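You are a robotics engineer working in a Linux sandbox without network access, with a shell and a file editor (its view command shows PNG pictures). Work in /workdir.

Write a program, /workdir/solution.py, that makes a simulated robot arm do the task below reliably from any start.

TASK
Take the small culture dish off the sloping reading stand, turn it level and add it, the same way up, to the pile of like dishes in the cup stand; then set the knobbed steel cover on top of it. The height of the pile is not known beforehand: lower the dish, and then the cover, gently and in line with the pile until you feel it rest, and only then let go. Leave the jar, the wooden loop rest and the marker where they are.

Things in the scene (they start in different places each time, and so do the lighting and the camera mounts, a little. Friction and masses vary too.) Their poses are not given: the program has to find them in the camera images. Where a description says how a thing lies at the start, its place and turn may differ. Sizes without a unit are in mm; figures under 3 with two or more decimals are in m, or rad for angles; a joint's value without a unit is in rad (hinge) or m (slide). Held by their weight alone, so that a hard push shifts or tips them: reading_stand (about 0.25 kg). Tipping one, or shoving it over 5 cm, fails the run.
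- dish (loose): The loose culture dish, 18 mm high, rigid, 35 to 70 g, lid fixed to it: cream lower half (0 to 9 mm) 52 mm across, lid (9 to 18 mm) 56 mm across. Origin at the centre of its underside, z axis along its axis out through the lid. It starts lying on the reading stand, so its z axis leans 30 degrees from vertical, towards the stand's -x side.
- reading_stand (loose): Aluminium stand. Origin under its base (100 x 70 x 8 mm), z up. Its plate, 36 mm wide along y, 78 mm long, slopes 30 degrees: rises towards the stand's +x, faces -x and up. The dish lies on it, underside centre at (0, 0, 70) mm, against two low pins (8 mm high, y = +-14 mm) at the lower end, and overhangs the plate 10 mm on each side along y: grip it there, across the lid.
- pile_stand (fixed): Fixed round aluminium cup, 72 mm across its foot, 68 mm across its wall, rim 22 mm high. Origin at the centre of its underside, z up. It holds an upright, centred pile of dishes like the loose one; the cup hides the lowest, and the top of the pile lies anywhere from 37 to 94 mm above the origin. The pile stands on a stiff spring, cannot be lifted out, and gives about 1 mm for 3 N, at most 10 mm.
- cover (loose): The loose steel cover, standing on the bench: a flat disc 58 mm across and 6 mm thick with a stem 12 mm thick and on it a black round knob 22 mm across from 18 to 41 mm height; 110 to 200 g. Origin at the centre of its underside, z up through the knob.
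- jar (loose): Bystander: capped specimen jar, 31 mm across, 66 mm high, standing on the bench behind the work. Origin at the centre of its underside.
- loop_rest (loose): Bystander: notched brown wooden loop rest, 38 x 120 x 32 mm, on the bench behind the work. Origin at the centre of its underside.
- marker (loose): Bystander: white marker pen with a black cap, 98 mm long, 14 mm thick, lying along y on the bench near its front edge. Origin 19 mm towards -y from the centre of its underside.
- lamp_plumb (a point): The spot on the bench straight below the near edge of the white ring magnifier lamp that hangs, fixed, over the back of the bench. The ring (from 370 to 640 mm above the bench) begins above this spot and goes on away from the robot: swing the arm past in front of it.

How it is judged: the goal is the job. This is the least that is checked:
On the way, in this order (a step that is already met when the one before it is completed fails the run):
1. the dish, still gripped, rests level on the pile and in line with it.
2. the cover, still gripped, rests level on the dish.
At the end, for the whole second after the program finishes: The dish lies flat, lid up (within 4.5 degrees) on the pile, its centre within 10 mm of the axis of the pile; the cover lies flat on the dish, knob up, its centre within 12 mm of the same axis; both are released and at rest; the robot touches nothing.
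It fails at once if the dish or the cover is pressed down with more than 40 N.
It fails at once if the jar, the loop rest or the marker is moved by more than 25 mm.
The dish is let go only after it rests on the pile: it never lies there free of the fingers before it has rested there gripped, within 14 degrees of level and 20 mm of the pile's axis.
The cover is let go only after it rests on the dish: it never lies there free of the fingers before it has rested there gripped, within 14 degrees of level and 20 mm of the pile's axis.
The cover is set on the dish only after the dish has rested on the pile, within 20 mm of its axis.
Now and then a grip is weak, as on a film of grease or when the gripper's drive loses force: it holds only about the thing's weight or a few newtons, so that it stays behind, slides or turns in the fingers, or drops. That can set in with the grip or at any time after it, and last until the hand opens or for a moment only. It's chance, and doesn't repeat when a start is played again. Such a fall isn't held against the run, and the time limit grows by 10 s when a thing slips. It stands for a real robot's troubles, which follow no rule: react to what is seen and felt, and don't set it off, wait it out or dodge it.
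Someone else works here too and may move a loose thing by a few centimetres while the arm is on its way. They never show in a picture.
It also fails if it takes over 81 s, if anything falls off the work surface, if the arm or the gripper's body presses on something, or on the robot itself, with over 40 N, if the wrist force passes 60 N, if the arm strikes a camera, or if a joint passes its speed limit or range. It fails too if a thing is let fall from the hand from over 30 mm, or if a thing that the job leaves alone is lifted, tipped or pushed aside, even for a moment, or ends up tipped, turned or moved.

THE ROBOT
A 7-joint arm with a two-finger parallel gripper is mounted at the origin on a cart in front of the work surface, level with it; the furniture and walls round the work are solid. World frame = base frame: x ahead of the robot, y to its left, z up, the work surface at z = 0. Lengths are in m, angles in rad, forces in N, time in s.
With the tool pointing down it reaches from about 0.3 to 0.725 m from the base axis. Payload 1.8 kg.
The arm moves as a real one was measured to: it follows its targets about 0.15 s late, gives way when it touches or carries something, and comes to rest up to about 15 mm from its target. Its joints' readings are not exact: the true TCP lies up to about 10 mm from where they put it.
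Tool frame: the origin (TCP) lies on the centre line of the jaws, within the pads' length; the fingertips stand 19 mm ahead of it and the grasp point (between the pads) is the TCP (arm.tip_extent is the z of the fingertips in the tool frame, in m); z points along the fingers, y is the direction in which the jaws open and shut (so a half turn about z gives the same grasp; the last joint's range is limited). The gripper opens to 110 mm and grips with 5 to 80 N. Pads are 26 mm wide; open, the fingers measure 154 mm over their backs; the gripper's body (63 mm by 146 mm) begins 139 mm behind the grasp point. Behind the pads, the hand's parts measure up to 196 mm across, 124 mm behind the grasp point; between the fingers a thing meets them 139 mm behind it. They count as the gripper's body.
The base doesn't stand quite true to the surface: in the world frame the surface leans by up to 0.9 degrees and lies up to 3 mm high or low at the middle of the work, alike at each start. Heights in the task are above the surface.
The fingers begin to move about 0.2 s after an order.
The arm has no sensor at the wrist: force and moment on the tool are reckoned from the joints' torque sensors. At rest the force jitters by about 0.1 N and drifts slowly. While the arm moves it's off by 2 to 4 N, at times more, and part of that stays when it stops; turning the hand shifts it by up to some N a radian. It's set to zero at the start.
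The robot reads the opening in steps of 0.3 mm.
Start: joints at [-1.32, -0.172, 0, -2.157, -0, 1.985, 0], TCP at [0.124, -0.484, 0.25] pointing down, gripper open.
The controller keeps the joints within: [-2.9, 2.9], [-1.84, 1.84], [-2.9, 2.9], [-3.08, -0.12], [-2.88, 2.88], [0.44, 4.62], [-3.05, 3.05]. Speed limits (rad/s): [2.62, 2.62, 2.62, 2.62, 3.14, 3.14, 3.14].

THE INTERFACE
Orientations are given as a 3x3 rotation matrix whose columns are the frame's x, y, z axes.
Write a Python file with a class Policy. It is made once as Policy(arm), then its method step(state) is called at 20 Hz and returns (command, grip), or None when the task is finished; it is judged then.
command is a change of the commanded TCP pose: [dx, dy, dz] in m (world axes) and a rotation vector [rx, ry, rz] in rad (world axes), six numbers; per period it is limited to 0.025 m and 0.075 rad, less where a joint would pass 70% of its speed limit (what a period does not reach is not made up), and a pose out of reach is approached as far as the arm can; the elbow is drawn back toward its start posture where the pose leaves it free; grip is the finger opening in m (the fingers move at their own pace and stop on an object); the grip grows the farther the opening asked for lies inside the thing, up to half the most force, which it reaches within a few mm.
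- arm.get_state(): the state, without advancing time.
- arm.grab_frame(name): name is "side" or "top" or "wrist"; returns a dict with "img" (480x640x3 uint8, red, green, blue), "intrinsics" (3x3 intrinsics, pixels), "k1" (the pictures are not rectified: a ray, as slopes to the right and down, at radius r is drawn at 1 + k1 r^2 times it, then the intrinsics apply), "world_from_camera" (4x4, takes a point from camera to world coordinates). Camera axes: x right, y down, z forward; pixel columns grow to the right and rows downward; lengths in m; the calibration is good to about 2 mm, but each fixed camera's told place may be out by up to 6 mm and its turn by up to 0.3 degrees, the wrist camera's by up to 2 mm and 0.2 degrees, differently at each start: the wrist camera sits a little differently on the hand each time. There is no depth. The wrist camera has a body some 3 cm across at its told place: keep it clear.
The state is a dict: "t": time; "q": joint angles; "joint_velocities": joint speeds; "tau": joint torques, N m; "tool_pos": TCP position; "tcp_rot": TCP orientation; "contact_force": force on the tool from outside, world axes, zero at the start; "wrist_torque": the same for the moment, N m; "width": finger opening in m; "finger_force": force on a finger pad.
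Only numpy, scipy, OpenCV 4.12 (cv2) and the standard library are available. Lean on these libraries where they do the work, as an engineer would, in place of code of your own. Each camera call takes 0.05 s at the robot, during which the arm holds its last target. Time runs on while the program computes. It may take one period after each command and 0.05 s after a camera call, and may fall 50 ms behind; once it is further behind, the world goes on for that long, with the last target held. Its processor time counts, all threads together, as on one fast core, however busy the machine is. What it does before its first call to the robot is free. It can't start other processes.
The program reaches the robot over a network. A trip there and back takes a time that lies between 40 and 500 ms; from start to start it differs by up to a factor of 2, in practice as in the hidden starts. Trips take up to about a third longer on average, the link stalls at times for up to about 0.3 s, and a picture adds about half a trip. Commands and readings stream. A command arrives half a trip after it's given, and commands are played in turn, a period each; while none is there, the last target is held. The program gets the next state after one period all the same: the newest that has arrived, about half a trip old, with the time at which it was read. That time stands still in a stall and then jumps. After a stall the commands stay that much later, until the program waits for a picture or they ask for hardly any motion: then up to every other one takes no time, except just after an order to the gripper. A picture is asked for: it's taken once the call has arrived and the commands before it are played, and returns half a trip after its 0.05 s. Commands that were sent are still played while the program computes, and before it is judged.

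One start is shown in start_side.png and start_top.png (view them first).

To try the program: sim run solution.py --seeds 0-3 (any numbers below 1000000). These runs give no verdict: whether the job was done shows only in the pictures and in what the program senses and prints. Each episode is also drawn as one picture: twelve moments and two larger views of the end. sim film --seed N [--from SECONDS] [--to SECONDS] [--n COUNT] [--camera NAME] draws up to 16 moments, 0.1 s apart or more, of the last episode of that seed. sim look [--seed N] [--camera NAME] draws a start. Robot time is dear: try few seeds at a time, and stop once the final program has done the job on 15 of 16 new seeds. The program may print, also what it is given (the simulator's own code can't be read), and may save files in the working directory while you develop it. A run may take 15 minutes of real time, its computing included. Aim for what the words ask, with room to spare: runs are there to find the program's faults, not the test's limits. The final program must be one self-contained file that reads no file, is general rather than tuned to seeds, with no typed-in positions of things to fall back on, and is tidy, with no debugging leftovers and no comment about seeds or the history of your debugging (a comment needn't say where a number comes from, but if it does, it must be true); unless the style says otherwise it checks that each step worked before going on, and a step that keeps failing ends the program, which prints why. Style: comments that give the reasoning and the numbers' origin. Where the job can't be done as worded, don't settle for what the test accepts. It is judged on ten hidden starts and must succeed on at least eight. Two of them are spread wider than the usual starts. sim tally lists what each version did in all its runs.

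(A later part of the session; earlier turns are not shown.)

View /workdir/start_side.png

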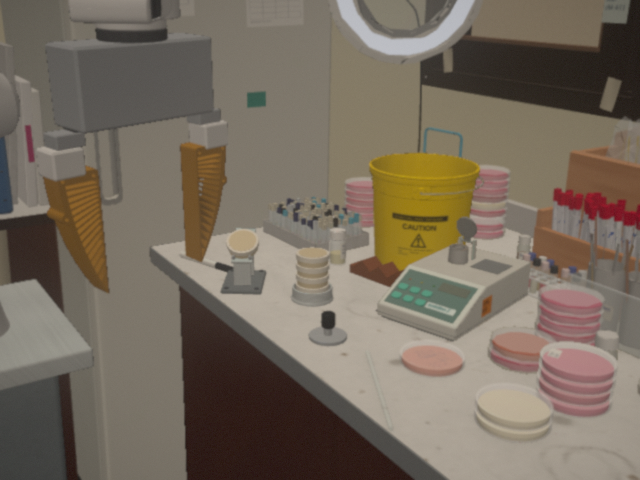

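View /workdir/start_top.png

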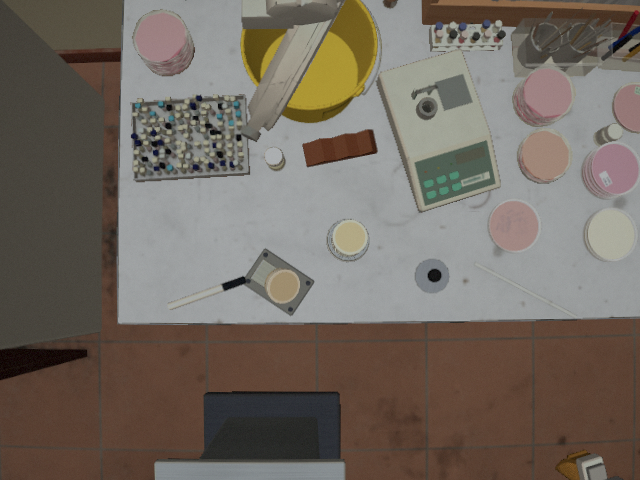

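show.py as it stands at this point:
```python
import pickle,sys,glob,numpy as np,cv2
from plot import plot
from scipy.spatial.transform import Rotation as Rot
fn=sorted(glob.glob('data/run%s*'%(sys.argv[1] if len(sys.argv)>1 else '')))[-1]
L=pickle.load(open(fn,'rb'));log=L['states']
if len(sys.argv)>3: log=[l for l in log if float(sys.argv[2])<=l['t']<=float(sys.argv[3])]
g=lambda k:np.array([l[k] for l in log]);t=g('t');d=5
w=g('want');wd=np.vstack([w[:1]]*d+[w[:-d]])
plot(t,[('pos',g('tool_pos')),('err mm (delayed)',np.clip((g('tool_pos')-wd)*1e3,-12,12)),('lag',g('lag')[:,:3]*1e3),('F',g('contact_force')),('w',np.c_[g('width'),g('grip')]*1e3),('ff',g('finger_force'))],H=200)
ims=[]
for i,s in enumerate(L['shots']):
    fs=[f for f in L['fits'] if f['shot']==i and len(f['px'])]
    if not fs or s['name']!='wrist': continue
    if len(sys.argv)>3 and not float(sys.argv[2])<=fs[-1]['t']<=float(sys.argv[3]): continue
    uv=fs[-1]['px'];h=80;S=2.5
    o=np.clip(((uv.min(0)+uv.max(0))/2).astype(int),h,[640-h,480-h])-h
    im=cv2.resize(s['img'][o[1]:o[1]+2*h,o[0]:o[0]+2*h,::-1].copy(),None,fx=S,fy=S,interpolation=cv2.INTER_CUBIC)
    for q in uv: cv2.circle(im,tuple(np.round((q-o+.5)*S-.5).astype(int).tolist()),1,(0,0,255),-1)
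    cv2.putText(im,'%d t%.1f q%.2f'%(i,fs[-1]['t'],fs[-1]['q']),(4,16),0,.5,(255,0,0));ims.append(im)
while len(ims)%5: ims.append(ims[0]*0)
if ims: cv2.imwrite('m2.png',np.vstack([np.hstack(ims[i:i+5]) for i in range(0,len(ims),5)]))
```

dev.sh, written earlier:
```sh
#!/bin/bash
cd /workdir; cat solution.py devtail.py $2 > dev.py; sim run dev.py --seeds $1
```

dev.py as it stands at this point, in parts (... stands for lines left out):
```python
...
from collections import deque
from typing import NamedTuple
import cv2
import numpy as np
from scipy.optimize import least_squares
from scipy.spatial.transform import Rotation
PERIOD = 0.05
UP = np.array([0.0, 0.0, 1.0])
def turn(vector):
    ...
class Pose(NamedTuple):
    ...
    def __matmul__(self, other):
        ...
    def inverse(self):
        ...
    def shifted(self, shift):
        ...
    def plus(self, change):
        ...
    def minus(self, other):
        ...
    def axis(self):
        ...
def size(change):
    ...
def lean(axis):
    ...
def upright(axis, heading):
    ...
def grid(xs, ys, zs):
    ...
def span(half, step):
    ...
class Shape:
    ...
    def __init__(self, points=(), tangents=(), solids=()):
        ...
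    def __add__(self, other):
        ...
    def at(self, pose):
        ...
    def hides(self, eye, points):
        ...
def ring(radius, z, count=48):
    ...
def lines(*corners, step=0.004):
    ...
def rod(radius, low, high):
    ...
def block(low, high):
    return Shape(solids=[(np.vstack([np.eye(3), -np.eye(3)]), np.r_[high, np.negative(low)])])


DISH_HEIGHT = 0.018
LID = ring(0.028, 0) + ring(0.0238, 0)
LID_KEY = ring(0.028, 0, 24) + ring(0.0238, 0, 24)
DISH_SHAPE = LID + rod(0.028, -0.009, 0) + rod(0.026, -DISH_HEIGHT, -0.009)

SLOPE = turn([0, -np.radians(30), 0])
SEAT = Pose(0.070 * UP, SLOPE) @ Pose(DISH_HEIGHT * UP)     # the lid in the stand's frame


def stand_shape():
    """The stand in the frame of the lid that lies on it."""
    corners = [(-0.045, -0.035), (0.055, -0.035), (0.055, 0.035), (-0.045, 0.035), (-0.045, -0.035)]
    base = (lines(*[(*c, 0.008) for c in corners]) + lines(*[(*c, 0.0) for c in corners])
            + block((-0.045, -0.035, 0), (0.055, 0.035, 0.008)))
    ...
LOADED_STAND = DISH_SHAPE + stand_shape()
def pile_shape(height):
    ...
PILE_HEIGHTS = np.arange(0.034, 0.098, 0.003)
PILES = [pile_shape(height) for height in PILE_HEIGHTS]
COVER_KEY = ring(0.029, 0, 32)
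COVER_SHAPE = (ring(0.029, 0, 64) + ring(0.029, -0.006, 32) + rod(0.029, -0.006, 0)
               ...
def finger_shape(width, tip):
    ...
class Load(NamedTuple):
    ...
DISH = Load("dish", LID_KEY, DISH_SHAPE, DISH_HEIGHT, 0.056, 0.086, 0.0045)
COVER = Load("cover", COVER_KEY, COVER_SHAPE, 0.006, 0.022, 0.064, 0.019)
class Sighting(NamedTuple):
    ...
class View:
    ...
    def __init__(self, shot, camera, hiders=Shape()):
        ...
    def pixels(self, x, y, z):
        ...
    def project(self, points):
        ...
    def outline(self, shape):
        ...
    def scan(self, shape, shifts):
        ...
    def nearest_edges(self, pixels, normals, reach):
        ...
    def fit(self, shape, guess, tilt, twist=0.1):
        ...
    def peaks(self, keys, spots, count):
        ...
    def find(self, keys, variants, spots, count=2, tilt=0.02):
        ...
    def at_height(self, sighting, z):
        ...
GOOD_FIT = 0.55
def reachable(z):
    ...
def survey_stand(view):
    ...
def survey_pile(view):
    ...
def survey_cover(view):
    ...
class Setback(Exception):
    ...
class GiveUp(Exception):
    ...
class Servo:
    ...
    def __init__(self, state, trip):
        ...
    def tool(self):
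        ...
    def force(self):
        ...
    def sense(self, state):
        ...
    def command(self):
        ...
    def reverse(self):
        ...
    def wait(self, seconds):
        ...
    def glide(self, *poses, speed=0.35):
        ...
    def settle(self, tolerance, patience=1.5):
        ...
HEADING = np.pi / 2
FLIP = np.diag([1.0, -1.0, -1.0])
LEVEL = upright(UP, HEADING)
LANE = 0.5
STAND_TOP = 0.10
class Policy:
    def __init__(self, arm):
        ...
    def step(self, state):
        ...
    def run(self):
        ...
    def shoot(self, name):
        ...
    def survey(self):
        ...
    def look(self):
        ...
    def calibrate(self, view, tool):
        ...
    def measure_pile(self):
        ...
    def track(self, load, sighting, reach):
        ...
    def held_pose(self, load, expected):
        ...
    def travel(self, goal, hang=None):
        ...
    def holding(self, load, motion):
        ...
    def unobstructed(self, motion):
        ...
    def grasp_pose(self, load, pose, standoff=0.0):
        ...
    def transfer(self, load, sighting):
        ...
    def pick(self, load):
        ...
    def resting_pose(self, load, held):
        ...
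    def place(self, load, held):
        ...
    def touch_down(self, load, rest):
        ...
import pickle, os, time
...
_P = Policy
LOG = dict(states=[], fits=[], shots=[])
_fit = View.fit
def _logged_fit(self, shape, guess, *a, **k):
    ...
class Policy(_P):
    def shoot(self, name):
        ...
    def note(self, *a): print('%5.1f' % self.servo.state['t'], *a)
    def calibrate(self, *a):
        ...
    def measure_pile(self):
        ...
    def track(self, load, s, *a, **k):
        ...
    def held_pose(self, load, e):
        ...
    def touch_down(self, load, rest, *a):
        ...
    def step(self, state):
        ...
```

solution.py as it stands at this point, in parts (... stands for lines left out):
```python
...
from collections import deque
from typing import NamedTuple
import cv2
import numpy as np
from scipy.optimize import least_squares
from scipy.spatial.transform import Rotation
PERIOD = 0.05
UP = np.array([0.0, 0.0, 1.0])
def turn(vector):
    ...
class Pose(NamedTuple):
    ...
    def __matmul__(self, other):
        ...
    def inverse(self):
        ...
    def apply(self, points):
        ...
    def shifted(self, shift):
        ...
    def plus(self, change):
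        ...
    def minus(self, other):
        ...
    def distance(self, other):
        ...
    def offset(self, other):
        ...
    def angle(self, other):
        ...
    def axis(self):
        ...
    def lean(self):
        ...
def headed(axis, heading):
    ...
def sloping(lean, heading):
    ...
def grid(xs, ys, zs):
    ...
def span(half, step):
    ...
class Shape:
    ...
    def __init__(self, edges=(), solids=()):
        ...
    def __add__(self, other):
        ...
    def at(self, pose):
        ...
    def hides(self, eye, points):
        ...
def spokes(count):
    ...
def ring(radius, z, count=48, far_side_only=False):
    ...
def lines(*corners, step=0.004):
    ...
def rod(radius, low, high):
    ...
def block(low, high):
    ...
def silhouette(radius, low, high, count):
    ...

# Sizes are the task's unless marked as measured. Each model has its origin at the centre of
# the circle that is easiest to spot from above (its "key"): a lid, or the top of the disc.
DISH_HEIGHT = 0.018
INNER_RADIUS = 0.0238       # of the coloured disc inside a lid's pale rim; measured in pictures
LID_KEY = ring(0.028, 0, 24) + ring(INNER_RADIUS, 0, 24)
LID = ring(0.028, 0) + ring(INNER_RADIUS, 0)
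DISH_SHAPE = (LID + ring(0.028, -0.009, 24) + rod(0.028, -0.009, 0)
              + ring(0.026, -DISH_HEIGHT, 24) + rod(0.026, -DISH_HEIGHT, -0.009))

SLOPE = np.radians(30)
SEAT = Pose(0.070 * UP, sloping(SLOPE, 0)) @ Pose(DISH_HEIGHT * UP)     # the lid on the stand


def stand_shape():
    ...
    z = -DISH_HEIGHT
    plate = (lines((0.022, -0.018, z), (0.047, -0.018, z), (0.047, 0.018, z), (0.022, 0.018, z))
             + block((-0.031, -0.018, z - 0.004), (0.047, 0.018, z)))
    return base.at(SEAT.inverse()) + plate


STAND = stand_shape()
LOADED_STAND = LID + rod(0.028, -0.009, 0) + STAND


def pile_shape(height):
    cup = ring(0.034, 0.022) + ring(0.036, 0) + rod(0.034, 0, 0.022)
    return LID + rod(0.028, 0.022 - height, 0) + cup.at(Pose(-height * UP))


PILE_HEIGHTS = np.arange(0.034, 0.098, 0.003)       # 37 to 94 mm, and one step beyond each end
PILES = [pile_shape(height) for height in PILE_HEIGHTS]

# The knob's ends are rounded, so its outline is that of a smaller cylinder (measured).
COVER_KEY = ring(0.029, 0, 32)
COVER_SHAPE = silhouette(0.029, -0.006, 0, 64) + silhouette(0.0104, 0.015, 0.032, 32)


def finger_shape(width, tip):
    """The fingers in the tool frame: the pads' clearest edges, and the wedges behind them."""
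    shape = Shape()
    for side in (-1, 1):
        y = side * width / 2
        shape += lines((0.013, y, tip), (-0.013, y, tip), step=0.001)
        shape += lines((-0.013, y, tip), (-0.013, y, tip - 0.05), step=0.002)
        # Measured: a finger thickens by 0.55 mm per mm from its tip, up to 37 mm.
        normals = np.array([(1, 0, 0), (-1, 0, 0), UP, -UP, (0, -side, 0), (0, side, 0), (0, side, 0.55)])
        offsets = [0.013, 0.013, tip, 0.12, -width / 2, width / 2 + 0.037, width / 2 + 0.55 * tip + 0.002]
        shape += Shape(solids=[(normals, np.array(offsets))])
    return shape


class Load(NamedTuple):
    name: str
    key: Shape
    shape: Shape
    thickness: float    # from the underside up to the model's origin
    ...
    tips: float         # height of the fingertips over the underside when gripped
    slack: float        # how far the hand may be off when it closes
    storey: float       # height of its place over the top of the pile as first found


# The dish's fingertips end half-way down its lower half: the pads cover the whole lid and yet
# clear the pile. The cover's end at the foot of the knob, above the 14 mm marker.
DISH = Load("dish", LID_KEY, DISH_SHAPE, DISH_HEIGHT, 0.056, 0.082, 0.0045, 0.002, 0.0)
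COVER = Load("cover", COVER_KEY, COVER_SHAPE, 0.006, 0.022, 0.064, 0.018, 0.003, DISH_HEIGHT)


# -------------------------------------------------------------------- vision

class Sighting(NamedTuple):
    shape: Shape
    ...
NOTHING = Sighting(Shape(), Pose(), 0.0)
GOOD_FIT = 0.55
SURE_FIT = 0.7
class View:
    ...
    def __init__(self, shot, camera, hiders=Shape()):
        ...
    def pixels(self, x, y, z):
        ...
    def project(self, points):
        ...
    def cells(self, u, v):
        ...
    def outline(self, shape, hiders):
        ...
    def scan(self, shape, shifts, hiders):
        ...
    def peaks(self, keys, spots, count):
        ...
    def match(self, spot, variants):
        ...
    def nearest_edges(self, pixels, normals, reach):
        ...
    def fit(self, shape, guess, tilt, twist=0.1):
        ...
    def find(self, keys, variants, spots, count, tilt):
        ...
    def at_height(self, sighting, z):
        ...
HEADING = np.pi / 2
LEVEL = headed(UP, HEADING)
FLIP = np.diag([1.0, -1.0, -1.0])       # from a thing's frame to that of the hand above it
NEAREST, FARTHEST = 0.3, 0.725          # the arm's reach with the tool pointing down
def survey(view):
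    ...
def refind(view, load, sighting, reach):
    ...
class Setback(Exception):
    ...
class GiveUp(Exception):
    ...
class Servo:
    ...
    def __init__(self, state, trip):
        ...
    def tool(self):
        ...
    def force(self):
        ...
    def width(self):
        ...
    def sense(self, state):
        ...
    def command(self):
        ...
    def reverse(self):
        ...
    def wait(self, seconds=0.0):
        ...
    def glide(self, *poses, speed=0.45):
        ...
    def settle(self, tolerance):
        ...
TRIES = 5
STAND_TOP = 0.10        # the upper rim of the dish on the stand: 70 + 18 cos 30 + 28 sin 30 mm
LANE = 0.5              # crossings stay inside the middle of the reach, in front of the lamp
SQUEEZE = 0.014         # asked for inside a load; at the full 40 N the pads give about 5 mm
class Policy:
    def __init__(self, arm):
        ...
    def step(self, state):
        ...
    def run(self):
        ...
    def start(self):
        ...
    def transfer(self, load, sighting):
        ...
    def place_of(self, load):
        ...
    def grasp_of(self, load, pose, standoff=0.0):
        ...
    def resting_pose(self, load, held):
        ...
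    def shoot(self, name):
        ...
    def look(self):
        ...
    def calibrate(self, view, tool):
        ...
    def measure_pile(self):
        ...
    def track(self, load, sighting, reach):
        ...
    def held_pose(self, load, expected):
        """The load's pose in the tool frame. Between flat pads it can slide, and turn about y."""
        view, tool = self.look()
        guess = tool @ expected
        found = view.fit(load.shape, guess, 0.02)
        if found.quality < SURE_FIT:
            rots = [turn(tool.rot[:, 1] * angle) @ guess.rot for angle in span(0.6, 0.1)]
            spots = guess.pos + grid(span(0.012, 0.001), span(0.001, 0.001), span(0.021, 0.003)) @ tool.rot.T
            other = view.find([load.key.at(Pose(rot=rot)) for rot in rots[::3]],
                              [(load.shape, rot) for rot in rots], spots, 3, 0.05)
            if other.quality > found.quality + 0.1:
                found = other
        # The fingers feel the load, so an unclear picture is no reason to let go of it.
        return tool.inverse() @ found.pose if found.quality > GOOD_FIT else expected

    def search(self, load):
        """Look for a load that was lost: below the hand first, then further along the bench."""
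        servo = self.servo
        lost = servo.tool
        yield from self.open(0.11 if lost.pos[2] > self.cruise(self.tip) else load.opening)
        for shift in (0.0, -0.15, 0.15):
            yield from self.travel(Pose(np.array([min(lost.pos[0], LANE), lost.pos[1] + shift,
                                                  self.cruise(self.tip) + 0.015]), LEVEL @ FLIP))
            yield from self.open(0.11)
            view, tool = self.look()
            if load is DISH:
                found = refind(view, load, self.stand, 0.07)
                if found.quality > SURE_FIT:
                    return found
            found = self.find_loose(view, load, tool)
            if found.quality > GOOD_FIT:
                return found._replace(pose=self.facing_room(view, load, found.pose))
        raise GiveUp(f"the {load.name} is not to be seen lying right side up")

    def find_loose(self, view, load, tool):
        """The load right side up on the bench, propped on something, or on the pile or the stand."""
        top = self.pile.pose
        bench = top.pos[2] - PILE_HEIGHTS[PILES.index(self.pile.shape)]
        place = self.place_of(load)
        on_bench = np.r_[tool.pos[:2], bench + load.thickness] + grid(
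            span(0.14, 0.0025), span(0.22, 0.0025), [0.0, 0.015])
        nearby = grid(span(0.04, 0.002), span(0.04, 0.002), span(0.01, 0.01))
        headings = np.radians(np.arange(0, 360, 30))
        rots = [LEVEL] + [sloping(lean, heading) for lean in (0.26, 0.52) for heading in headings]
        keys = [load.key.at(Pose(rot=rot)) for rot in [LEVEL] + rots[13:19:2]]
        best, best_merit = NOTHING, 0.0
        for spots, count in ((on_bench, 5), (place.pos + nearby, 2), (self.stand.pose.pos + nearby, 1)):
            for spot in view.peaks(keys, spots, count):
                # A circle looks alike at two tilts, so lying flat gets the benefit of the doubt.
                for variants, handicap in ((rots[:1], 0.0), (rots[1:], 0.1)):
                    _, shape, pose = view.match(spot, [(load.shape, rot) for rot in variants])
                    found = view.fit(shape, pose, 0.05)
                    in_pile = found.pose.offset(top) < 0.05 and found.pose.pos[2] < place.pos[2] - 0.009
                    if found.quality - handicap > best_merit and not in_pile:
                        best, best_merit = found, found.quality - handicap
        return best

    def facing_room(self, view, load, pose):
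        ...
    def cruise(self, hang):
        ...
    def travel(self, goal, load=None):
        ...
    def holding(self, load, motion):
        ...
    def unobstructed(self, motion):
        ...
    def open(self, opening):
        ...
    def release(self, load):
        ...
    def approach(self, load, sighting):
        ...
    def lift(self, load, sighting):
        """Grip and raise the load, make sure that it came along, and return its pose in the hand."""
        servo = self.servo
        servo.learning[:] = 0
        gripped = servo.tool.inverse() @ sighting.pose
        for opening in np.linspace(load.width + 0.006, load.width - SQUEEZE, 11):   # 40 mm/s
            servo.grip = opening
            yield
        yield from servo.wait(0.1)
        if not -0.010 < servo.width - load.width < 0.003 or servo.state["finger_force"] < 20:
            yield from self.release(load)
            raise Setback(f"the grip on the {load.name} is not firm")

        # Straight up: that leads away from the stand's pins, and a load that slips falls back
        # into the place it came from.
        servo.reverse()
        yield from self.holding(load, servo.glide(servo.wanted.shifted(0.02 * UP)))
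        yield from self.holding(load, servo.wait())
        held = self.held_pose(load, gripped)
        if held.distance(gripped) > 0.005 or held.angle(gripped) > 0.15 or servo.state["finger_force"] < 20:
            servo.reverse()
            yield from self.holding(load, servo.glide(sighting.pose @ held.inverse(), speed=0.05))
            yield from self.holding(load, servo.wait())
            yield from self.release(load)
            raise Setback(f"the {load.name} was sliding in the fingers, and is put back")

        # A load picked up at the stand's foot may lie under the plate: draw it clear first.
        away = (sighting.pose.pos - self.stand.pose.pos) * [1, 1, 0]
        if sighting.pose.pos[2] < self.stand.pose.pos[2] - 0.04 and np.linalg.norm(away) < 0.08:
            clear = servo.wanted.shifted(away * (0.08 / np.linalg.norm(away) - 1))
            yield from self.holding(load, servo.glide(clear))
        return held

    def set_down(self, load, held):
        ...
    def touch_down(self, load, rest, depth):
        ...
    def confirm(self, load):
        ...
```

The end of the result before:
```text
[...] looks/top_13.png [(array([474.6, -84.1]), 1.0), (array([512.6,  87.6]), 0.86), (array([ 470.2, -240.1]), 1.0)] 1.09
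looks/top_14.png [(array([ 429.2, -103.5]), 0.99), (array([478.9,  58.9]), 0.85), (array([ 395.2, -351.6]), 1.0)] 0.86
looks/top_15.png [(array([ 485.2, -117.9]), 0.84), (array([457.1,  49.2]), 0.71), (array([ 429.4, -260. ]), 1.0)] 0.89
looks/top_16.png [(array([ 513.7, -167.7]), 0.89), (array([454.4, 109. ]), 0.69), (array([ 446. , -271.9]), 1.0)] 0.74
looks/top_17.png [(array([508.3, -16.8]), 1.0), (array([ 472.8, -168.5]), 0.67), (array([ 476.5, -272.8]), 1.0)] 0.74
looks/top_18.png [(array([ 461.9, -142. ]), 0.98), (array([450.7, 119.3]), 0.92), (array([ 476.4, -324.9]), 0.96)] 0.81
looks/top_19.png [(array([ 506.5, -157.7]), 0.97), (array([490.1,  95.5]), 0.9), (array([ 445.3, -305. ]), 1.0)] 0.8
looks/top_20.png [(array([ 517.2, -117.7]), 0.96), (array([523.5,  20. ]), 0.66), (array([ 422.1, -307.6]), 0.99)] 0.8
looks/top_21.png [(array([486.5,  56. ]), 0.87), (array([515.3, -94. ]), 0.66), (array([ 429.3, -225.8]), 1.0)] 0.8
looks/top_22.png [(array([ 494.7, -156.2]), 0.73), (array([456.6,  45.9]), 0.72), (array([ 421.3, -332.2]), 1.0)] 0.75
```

```bash
cd /workdir; cat > ed.py <<'E'
class Ed:
    def __init__(s,fn='/workdir/solution.py'): s.fn=fn; s.s=open(fn).read()
    def rep(s,a,b):
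        assert s.s.count(a)==1,(s.s.count(a),a)
        s.s=s.s.replace(a,b)
    def between(s,a,b,new):
        i=s.s.index(a);j=s.s.index(b,i);s.s=s.s[:i]+new+s.s[j:]
    def save(s): open(s.fn,'w').write(s.s)
E
python3 - <<'E'
from ed import Ed
e=Ed()
e.between("DISH_SHAPE = (LID","SLOPE =",'''DISH_SHAPE = LID + rod(0.028, -0.009, 0) + rod(0.026, -DISH_HEIGHT, -0.009)
# The lower rims show which way a dish leans, but crowd the lid's edge and spoil its range.
WHOLE_DISH = DISH_SHAPE + ring(0.028, -0.009, 24) + ring(0.026, -DISH_HEIGHT, 24)

''')
e.rep("LOADED_STAND = LID + rod(0.028, -0.009, 0) + STAND","LOADED_STAND = DISH_SHAPE + STAND")
e.rep("silhouette(0.0104, 0.015, 0.032, 32)","silhouette(0.0106, 0.017, 0.031, 32)")
e.rep("    key: Shape\n    shape: Shape\n","    key: Shape          # for scanning\n    shape: Shape        # for measuring\n    whole: Shape        # for recognising it when its tilt is unknown\n")
e.rep('LID_KEY, DISH_SHAPE, DISH_HEIGHT','LID_KEY, DISH_SHAPE, WHOLE_DISH, DISH_HEIGHT')
e.rep('COVER_KEY, COVER_SHAPE, 0.006','COVER_KEY, COVER_SHAPE, COVER_SHAPE, 0.006')
e.rep("[(load.shape, rot) for rot in variants])","[(load.whole, rot) for rot in variants])")
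e.rep("return found._replace(pose=self.facing_room(view, load, found.pose))","return Sighting(load.shape, self.facing_room(view, load, found.pose), found.quality)")
e.rep('''        # The fingers feel the load, so an unclear picture is no reason to let go of it.
        return tool.inverse() @ found.pose if found.quality > GOOD_FIT else expected
''','''        # The fingers feel the load, so an unclear picture is no reason to let go of it. They also
        # hide part of it, which makes the fit's range uncertain by 2 mm: less is not a real change.
        changed = found.pose.distance(guess) > 0.0025 or found.pose.angle(guess) > 0.04
        return tool.inverse() @ found.pose if found.quality > GOOD_FIT and changed else expected
''')
e.rep('''        gripped = servo.tool.inverse() @ sighting.pose
''','''        gripped = servo.tool.inverse() @ sighting.pose
        gripped = Pose(gripped.pos * [1, 0, 1], gripped.rot)        # the jaws will centre it
''')
e.save()
E
./dev.sh 4-7
```

```text
seed 4: ran (52.54 s, 0.68 s of it while the program computed)
  peaks (forces smoothed over 0.04 s; joint_speed as a share of its limit): {'wrist_N': 3.38, 'joint_speed': 0.36}
  printed:
      0.3 top pile [ 579.3 -137.    37. ] q [0.96, 0.7, 1.0] delay 5
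      7.0 pile [ 590.5 -150.1   55.9] [-0.9  0.3] [1.0, 0.9] cal [-0.1  0.2  1.3]
     10.4 track dish [502.  124.9  82.6] d [ 9.4 -9.7 -3. ] lean 30.1 [0.94, 0.96] servo [-0.1 -0.1  0.4]
     11.6 track dish [500.8 125.   82.5] d [-1.2  0.2 -0.2] lean 30.1 [0.94, 0.97] servo [ 2.8  0.9 -1.5]
     13.2 track dish [499.8 125.1  82.5] d [-1.  0.  0.] lean 30.1 [0.94, 0.95] servo [ 1.   0.4 -0.1]
     14.6 track dish [499.9 125.   82.9] d [ 0.1 -0.   0.3] lean 29.9 [0.96, 0.98] servo [ 1.3 -0.1 -0.8]
    At 16.3 s: the grip on the dish is not firm.
     18.9 search [504.9 127.1  84.9] lean 31.4 q 0.91 head 45 [0.91, 0.85]
     21.1 track dish [502.  124.9  82.4] d [-2.9 -2.2 -2.5] lean 30.2 [0.95, 0.97] servo [-0.4  0.1  0.3]
     22.3 track dish [501.1 125.2  82.8] d [-0.9  0.3  0.4] lean 30.1 [0.96, 0.96] servo [ 2.3  0.3 -1.1]
     23.9 track dish [500.  125.   82.8] d [-1.1 -0.2 -0. ] lean 30.0 [0.95, 0.96] servo [ 0.8  0.5 -0. ]
     25.4 track dish [500. 125.  83.] d [0.  0.1 0.2] lean 30.0 [0.93, 0.95] servo [ 0.7 -0.  -1.2]
     27.1 held [ 0.4 -0.   4. ] [-0.1  0.1] [0.83] d 0.0 w 48.6 ff 39.9
     30.7 held [ 0.4 -0.   4. ] [-0.1  0.1] [0.91] d 0.0 w 48.6 ff 39.9
     34.0 touch True [0.9 1.6 1. ] dF [-0.3  1.8  3.8]
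     35.4 track dish [ 593.9 -148.7   73.7] d [ 3.7  1.3 -0.3] lean 1.8 [0.96] servo [-0.1  2.   0.5]
     38.5 track cover [ 473.  -248.7    1.2] d [ 10.2 -15.   -4.8] lean 0.9 [0.99] servo [ 0.6  0.4 -0.1]
     39.8 track cover [ 472.4 -247.5    1.6] d [-0.6  1.1  0.4] lean 1.1 [1.0] servo [ 0.4 -1.7  2. ]
     41.1 track cover [ 472.  -246.7    1.8] d [-0.3  0.9  0.2] lean 1.1 [1.0] servo [-0.2 -0.2  0.3]
     42.8 held [ 1.   0.  31.1] [ 0.1 -0.5] [1.0] d 0.0 w 15.7 ff 40.0
     46.2 held [ 1.   0.  31.1] [ 0.1 -0.5] [0.96] d 0.0 w 15.7 ff 40.0
     49.5 touch True [-0.2 -1.3  0.4] dF [0.6 2.1 4.3]
     51.1 track cover [ 589.5 -152.1   80.8] d [-0.6 -2.1  0.9] lean 1.2 [0.99] servo [-1.4 -0.7 -0.6]
    Done: the dish and the cover are on the pile.
    /workdir/data/run005_4928.pkl
seed 5: ran (40.58 s, 0.82 s of it while the program computed)
  peaks (forces smoothed over 0.04 s; joint_speed as a share of its limit): {'wrist_N': 3.41, 'joint_speed': 0.29}
  printed:
      0.3 top pile [447.8  73.6  52. ] q [0.79, 0.86, 1.0] delay 5
      6.5 pile [454.3  67.5  57.2] [-0.8  0.5] [1.0, 0.89] cal [1.1 0.7 0.6]
      9.6 track dish [ 497.1 -226.5   75.8] d [  1.1 -11.8  -9.8] lean 31.2 [0.9, 1.0] servo [-3.6  1.3 -1.5]
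     10.9 track dish [ 496.9 -225.3   76.4] d [-0.2  1.2  0.6] lean 31.1 [0.89, 0.98] servo [0.6 0.1 0.9]
     12.4 track dish [ 497.2 -224.6   77.1] d [0.3 0.7 0.7] lean 30.9 [0.87, 0.99] servo [-1.  -0.4  0.8]
     14.0 held [ 0.7 -0.4  6.4] [1.7 0.3] [0.98] d 0.7 w 51.2 ff 40.0
     17.6 held [ 0.7 -0.4  6.4] [1.7 0.3] [0.92] d 0.0 w 51.2 ff 40.0
     20.7 touch True [1.  0.1 0.7] dF [-0.3 -1.   4.6]
     22.2 track dish [455.6  66.2  74.5] d [ 1.6 -1.5 -0.7] lean 1.0 [0.94] servo [ 0.4 -2.1  1.7]
     25.7 track cover [ 461.  -326.8   -0.5] d [  4.7 -12.7  -6.5] lean 1.0 [1.0] servo [ 0.5 -0.5 -0.7]
     27.0 track cover [ 460.5 -325.4    0.5] d [-0.5  1.3  1.1] lean 1.0 [0.99] servo [1.4 0.7 1.6]
     28.4 track cover [ 460.4 -324.5    0.8] d [-0.1  0.9  0.2] lean 1.1 [1.0] servo [1.  1.4 0.7]
     30.0 held [-0.9 -0.  31.4] [ 0.6 -0.1] [0.96] d 0.0 w 18.0 ff 40.0
     34.3 held [-0.9 -0.  31.4] [ 0.6 -0.1] [0.87] d 0.0 w 18.0 ff 40.0
     37.5 touch True [1.2 0.2 0.5] dF [-1.  -0.2  4. ]
     39.0 track cover [455.3  67.3  81.8] d [ 1.3 -0.4  0.6] lean 2.1 [0.91] servo [-0.3 -1.6 -0.2]
    Done: the dish and the cover are on the pile.
    /workdir/data/run002_4951.pkl
seed 6: ran (40.43 s, 0.78 s of it while the program computed)
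  peaks (forces smoothed over 0.04 s; joint_speed as a share of its limit): {'wrist_N': 3.98, 'joint_speed': 0.36}
  printed:
      0.3 top pile [ 524.8 -147.3   64. ] q [0.97, 0.64, 1.0] delay 5
      7.2 pile [ 530.6 -153.4   32.7] [-0.7  1.1] [1.0, 0.86] cal [-1.1  0.3 -0.4]
     10.2 track dish [511.2 -12.   79.7] d [ 5.  -7.6 -5.9] lean 29.3 [0.95, 0.97] servo [-0.2 -0.3  0.9]
     11.5 track dish [510.8 -11.1  80.3] d [-0.5  1.   0.6] lean 29.3 [0.92, 0.95] servo [ 0.8 -0.2 -1.9]
     13.0 track dish [510.5 -10.5  81.2] d [-0.2  0.6  0.9] lean 29.4 [0.92, 0.92] servo [-0.7  0.2  0.9]
     14.7 held [0.5 0.  5.8] [ 0.1 -0.3] [0.98] d 0.0 w 51.2 ff 40.0
     18.2 held [0.5 0.  5.8] [ 0.1 -0.3] [0.98] d 0.0 w 51.2 ff 40.0
     21.5 touch True [ 0.4 -0.7  1.2] dF [-2.1 -0.9  4.9]
     23.0 track dish [ 531.1 -155.5   50.9] d [ 0.7 -2.4  0.3] lean 1.4 [0.97] servo [-1.4 -1.   1.4]
     26.1 track cover [ 436.8 -242.8    2.5] d [ 6.1 -7.3 -3.5] lean 0.9 [1.0] servo [ 0.4 -0.1  0.5]
     27.4 track cover [ 436.2 -241.7    2.8] d [-0.6  1.1  0.3] lean 0.9 [0.99] servo [ 0.8  0.  -0.5]
     28.8 track cover [ 436.  -240.9    3. ] d [-0.2  0.9  0.2] lean 1.0 [0.99] servo [-0.1 -0.1  0.5]
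     30.5 held [ 0.9  0.  31.3] [ 0.1 -0.4] [0.98] d 0.0 w 18.0 ff 40.0
     34.0 held [ 2.   0.5 28.8] [-0.3 -0.3] [0.84] d 2.8 w 18.0 ff 40.0
     37.4 touch True [ 0.3 -1.1  3.6] dF [0.3 0.8 4. ]
     38.9 track cover [ 530.7 -154.7   61. ] d [ 0.4 -1.7  4.4] lean 1.6 [0.87] servo [-0.8 -0.7 -2.9]
    Done: the dish and the cover are on the pile.
    /workdir/data/run003_5069.pkl
seed 7: ran (42.57 s, 0.86 s of it while the program computed)
  peaks (forces smoothed over 0.04 s; joint_speed as a share of its limit): {'wrist_N': 4.6, 'joint_speed': 0.34}
  printed:
      0.2 top pile [463.4  60.3  70. ] q [0.98, 0.7, 1.0] delay 5
      6.8 pile [472.6  56.5  46.9] [-0.8  0.4] [0.98, 0.86] cal [-0.7 -0.2 -0.9]
      9.6 track dish [524.8 -73.9  77.7] d [ 3.7 -7.9 -7.9] lean 29.3 [0.96, 0.99] servo [-2.   0.7  1.7]
     10.8 track dish [524.4 -72.7  78.4] d [-0.4  1.2  0.7] lean 29.2 [0.95, 1.0] servo [ 0.5 -1.5 -2.9]
     13.3 track dish [524.1 -72.1  79.6] d [-0.3  0.6  1.3] lean 29.4 [0.92, 0.96] servo [ 3.4 -1.6 -5. ]
     14.9 track dish [524.3 -72.1  79.5] d [ 0.2 -0.1 -0.1] lean 29.4 [0.94, 0.97] servo [ 0.1 -0.3  0.1]
     16.5 held [ 0.1 -0.   5.8] [0.  0.3] [0.98] d 0.0 w 51.2 ff 40.0
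     19.7 held [ 0.1 -0.   5.8] [0.  0.3] [0.98] d 0.0 w 51.2 ff 40.0
     23.1 touch True [ 0.5 -0.2  0.9] dF [-0.3  0.2  4.5]
     24.5 track dish [473.   55.3  64.7] d [ 0.7 -1.3 -0.2] lean 1.6 [0.99] servo [ 0.7 -2.3  0.3]
     28.1 track cover [ 509.2 -278.6    0.2] d [ 5.4 -9.9 -5.8] lean 1.0 [1.0] servo [ 1.  -0.9 -0.7]
     29.3 track cover [ 508.6 -277.4    0.5] d [-0.5  1.2  0.3] lean 1.1 [0.99] servo [0.2 1.1 1.4]
     30.7 track cover [ 508.3 -276.4    0.9] d [-0.3  1.   0.4] lean 1.1 [1.0] servo [0.6 0.7 0.9]
     32.4 held [ 0.1 -0.  31.5] [ 0.4 -0.2] [0.96] d 0.0 w 18.0 ff 40.0
     36.4 held [ 1.2  0.4 27.3] [ 0.1 -0.7] [0.84] d 4.4 w 18.0 ff 40.0
     39.5 touch True [1.  0.2 4.2] dF [-0.1 -0.3  4.5]
     41.0 track cover [473.2  55.6  73.3] d [ 0.9 -1.   2.3] lean 2.0 [0.95] servo [-0.1 -2.  -0.1]
    Done: the dish and the cover are on the pile.
    /workdir/data/run004_5210.pkl
seed 4 drawn, picture: /workdir/pics/film_8_4.png
seed 5 drawn, picture: /workdir/pics/film_8_5.png
seed 6 drawn, picture: /workdir/pics/film_8_6.png
seed 7 drawn, picture: /workdir/pics/film_8_7.png
4 run
```

View /workdir/pics/film_8_4.png

```bash
cd /workdir; python3 show.py 005;  python3 - <<'E'
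import pickle,glob
L=pickle.load(open(glob.glob('/workdir/data/run005*')[0],'rb'))
for l in L['states']:
    if 14.8<l['t']<16.2 or 25.6<l['t']<26.6: print(round(l['t'],2),round(l['grip']*1e3,1),round(l['width']*1e3,1),round(l['finger_force'],1),l['contact_force'].round(1))
E
cp m.png m3.png; python3 show.py 004 26 42
```

View /workdir/m2.png

View /workdir/m3.png

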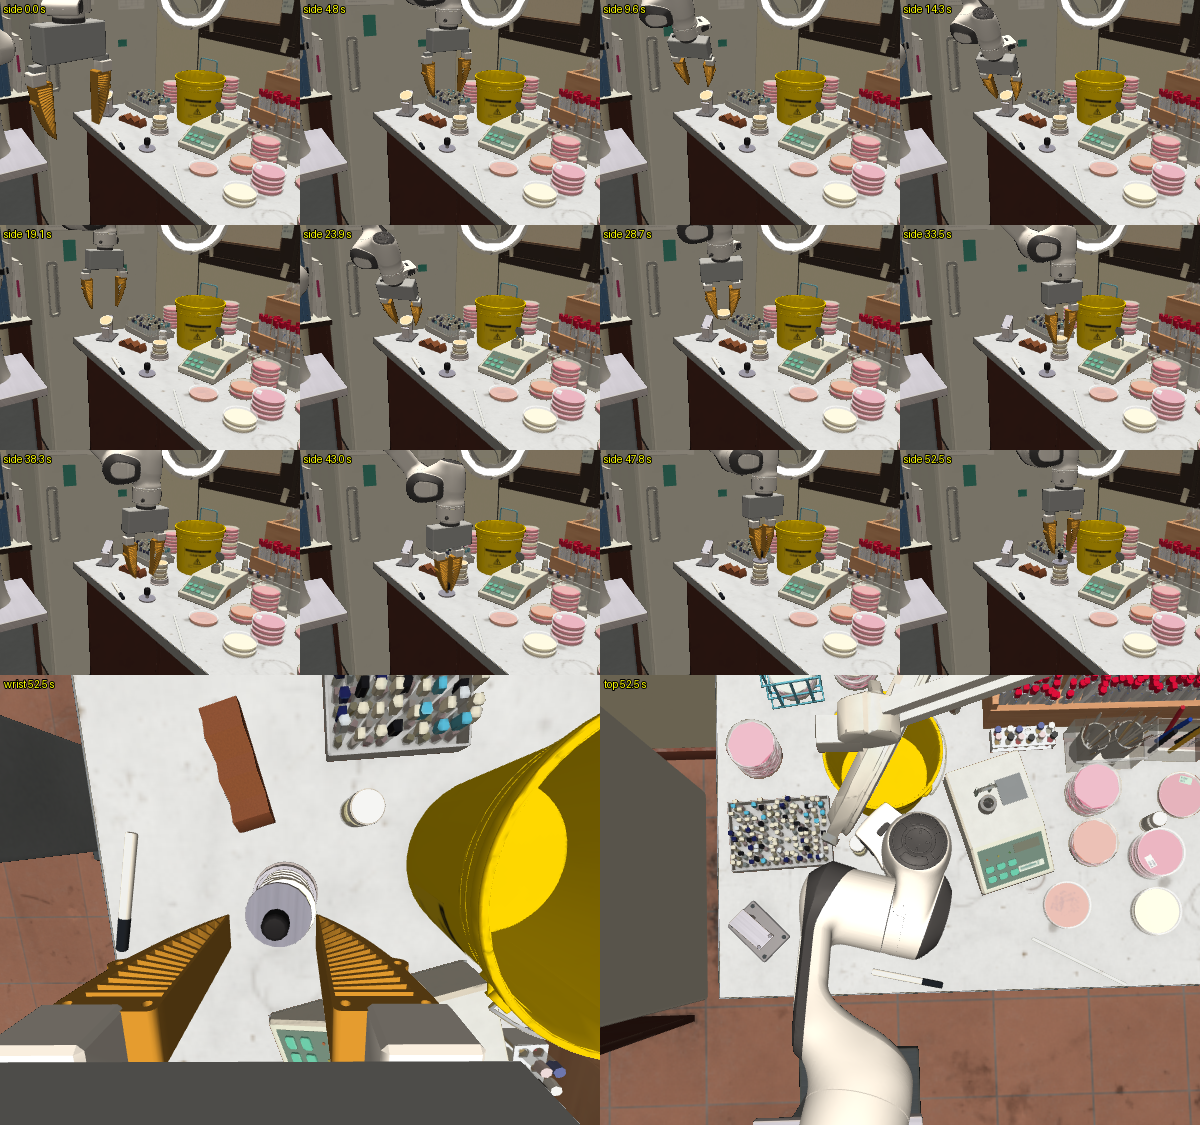

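```text
14.83 60.0 82.1 0.0 [6.6 1.3 2.1]
14.88 58.0 82.1 0.0 [6.6 1.4 1.9]
14.93 56.0 82.1 0.0 [6.7 1.3 2. ]
14.98 54.0 82.1 0.0 [6.8 1.2 2. ]
15.03 52.0 82.1 0.0 [6.7 1.3 2. ]
15.08 50.0 75.1 0.0 [6.7 1.1 1.9]
15.13 48.0 65.5 0.0 [6.8 1.1 1.9]
15.18 46.0 60.8 0.0 [6.7 1.  1.9]
15.23 44.0 57.9 0.0 [6.8 1.1 1.9]
15.28 42.0 55.6 0.1 [6.8 1.1 1.9]
15.33 42.0 53.3 3.0 [7.  1.2 2.1]
15.38 42.0 51.5 28.8 [6. 1. 3.]
15.43 42.0 51.2 40.2 [5.7 0.9 3.3]
15.48 42.0 51.2 40.2 [5.7 0.9 3.3]
15.53 42.0 50.3 16.7 [6.4 1.1 2.3]
15.58 42.0 53.3 3.1 [6.7 1.2 2.1]
15.63 42.0 53.8 2.0 [6.6 1.2 2.2]
15.68 50.0 53.8 1.9 [6.7 1.1 2.2]
15.73 52.0 53.8 1.9 [6.7 1.2 2.1]
15.78 54.0 53.8 1.8 [6.7 1.1 2.2]
15.83 56.0 53.8 1.8 [6.6 1.1 2.3]
15.88 58.0 53.8 1.8 [6.6 1.  2.3]
15.93 82.0 53.8 1.8 [6.7 1.1 2.2]
15.98 82.0 51.8 9.9 [6.6 1.1 2.2]
16.03 82.0 52.1 8.7 [6.6 1.1 2.3]
16.08 82.0 53.3 3.2 [6.6 1.1 2.2]
16.13 82.0 55.0 0.1 [6.6 1.1 2.2]
16.18 82.0 56.7 0.0 [6.5 1.1 2.2]
25.65 58.0 82.1 0.0 [6.1 0.6 0.7]
25.7 56.0 82.1 0.0 [6.2 0.8 0.8]
25.75 54.0 82.1 0.0 [6.2 0.7 0.8]
25.8 52.0 82.1 0.0 [6.2 0.8 0.8]
25.85 50.0 75.1 0.0 [6.3 0.8 0.9]
25.9 48.0 65.5 0.0 [6.2 0.8 1. ]
25.95 46.0 60.8 0.0 [6.2 0.9 1. ]
26.0 44.0 57.9 0.0 [6.1 1.  1. ]
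26.05 42.0 55.6 0.1 [6.1 1.1 0.9]
26.1 42.0 53.3 3.0 [6.7 1.3 1.6]
26.15 42.0 51.5 12.6 [6.4 0.9 1.5]
26.2 42.0 49.8 28.5 [6.3 1.1 1.5]
26.25 42.0 48.6 40.0 [6.2 1.1 1.5]
26.3 42.0 48.6 40.0 [6.3 1.1 1.4]
26.35 42.0 48.6 40.0 [6.3 1.2 1.2]
26.4 42.0 48.6 40.0 [6.2 1.1 1.2]
26.45 42.0 48.6 40.0 [6.3 1.2 1. ]
26.5 42.0 48.6 39.9 [6.3 1.2 0.9]
26.55 42.0 48.6 39.9 [6.3 1.2 1. ]
```

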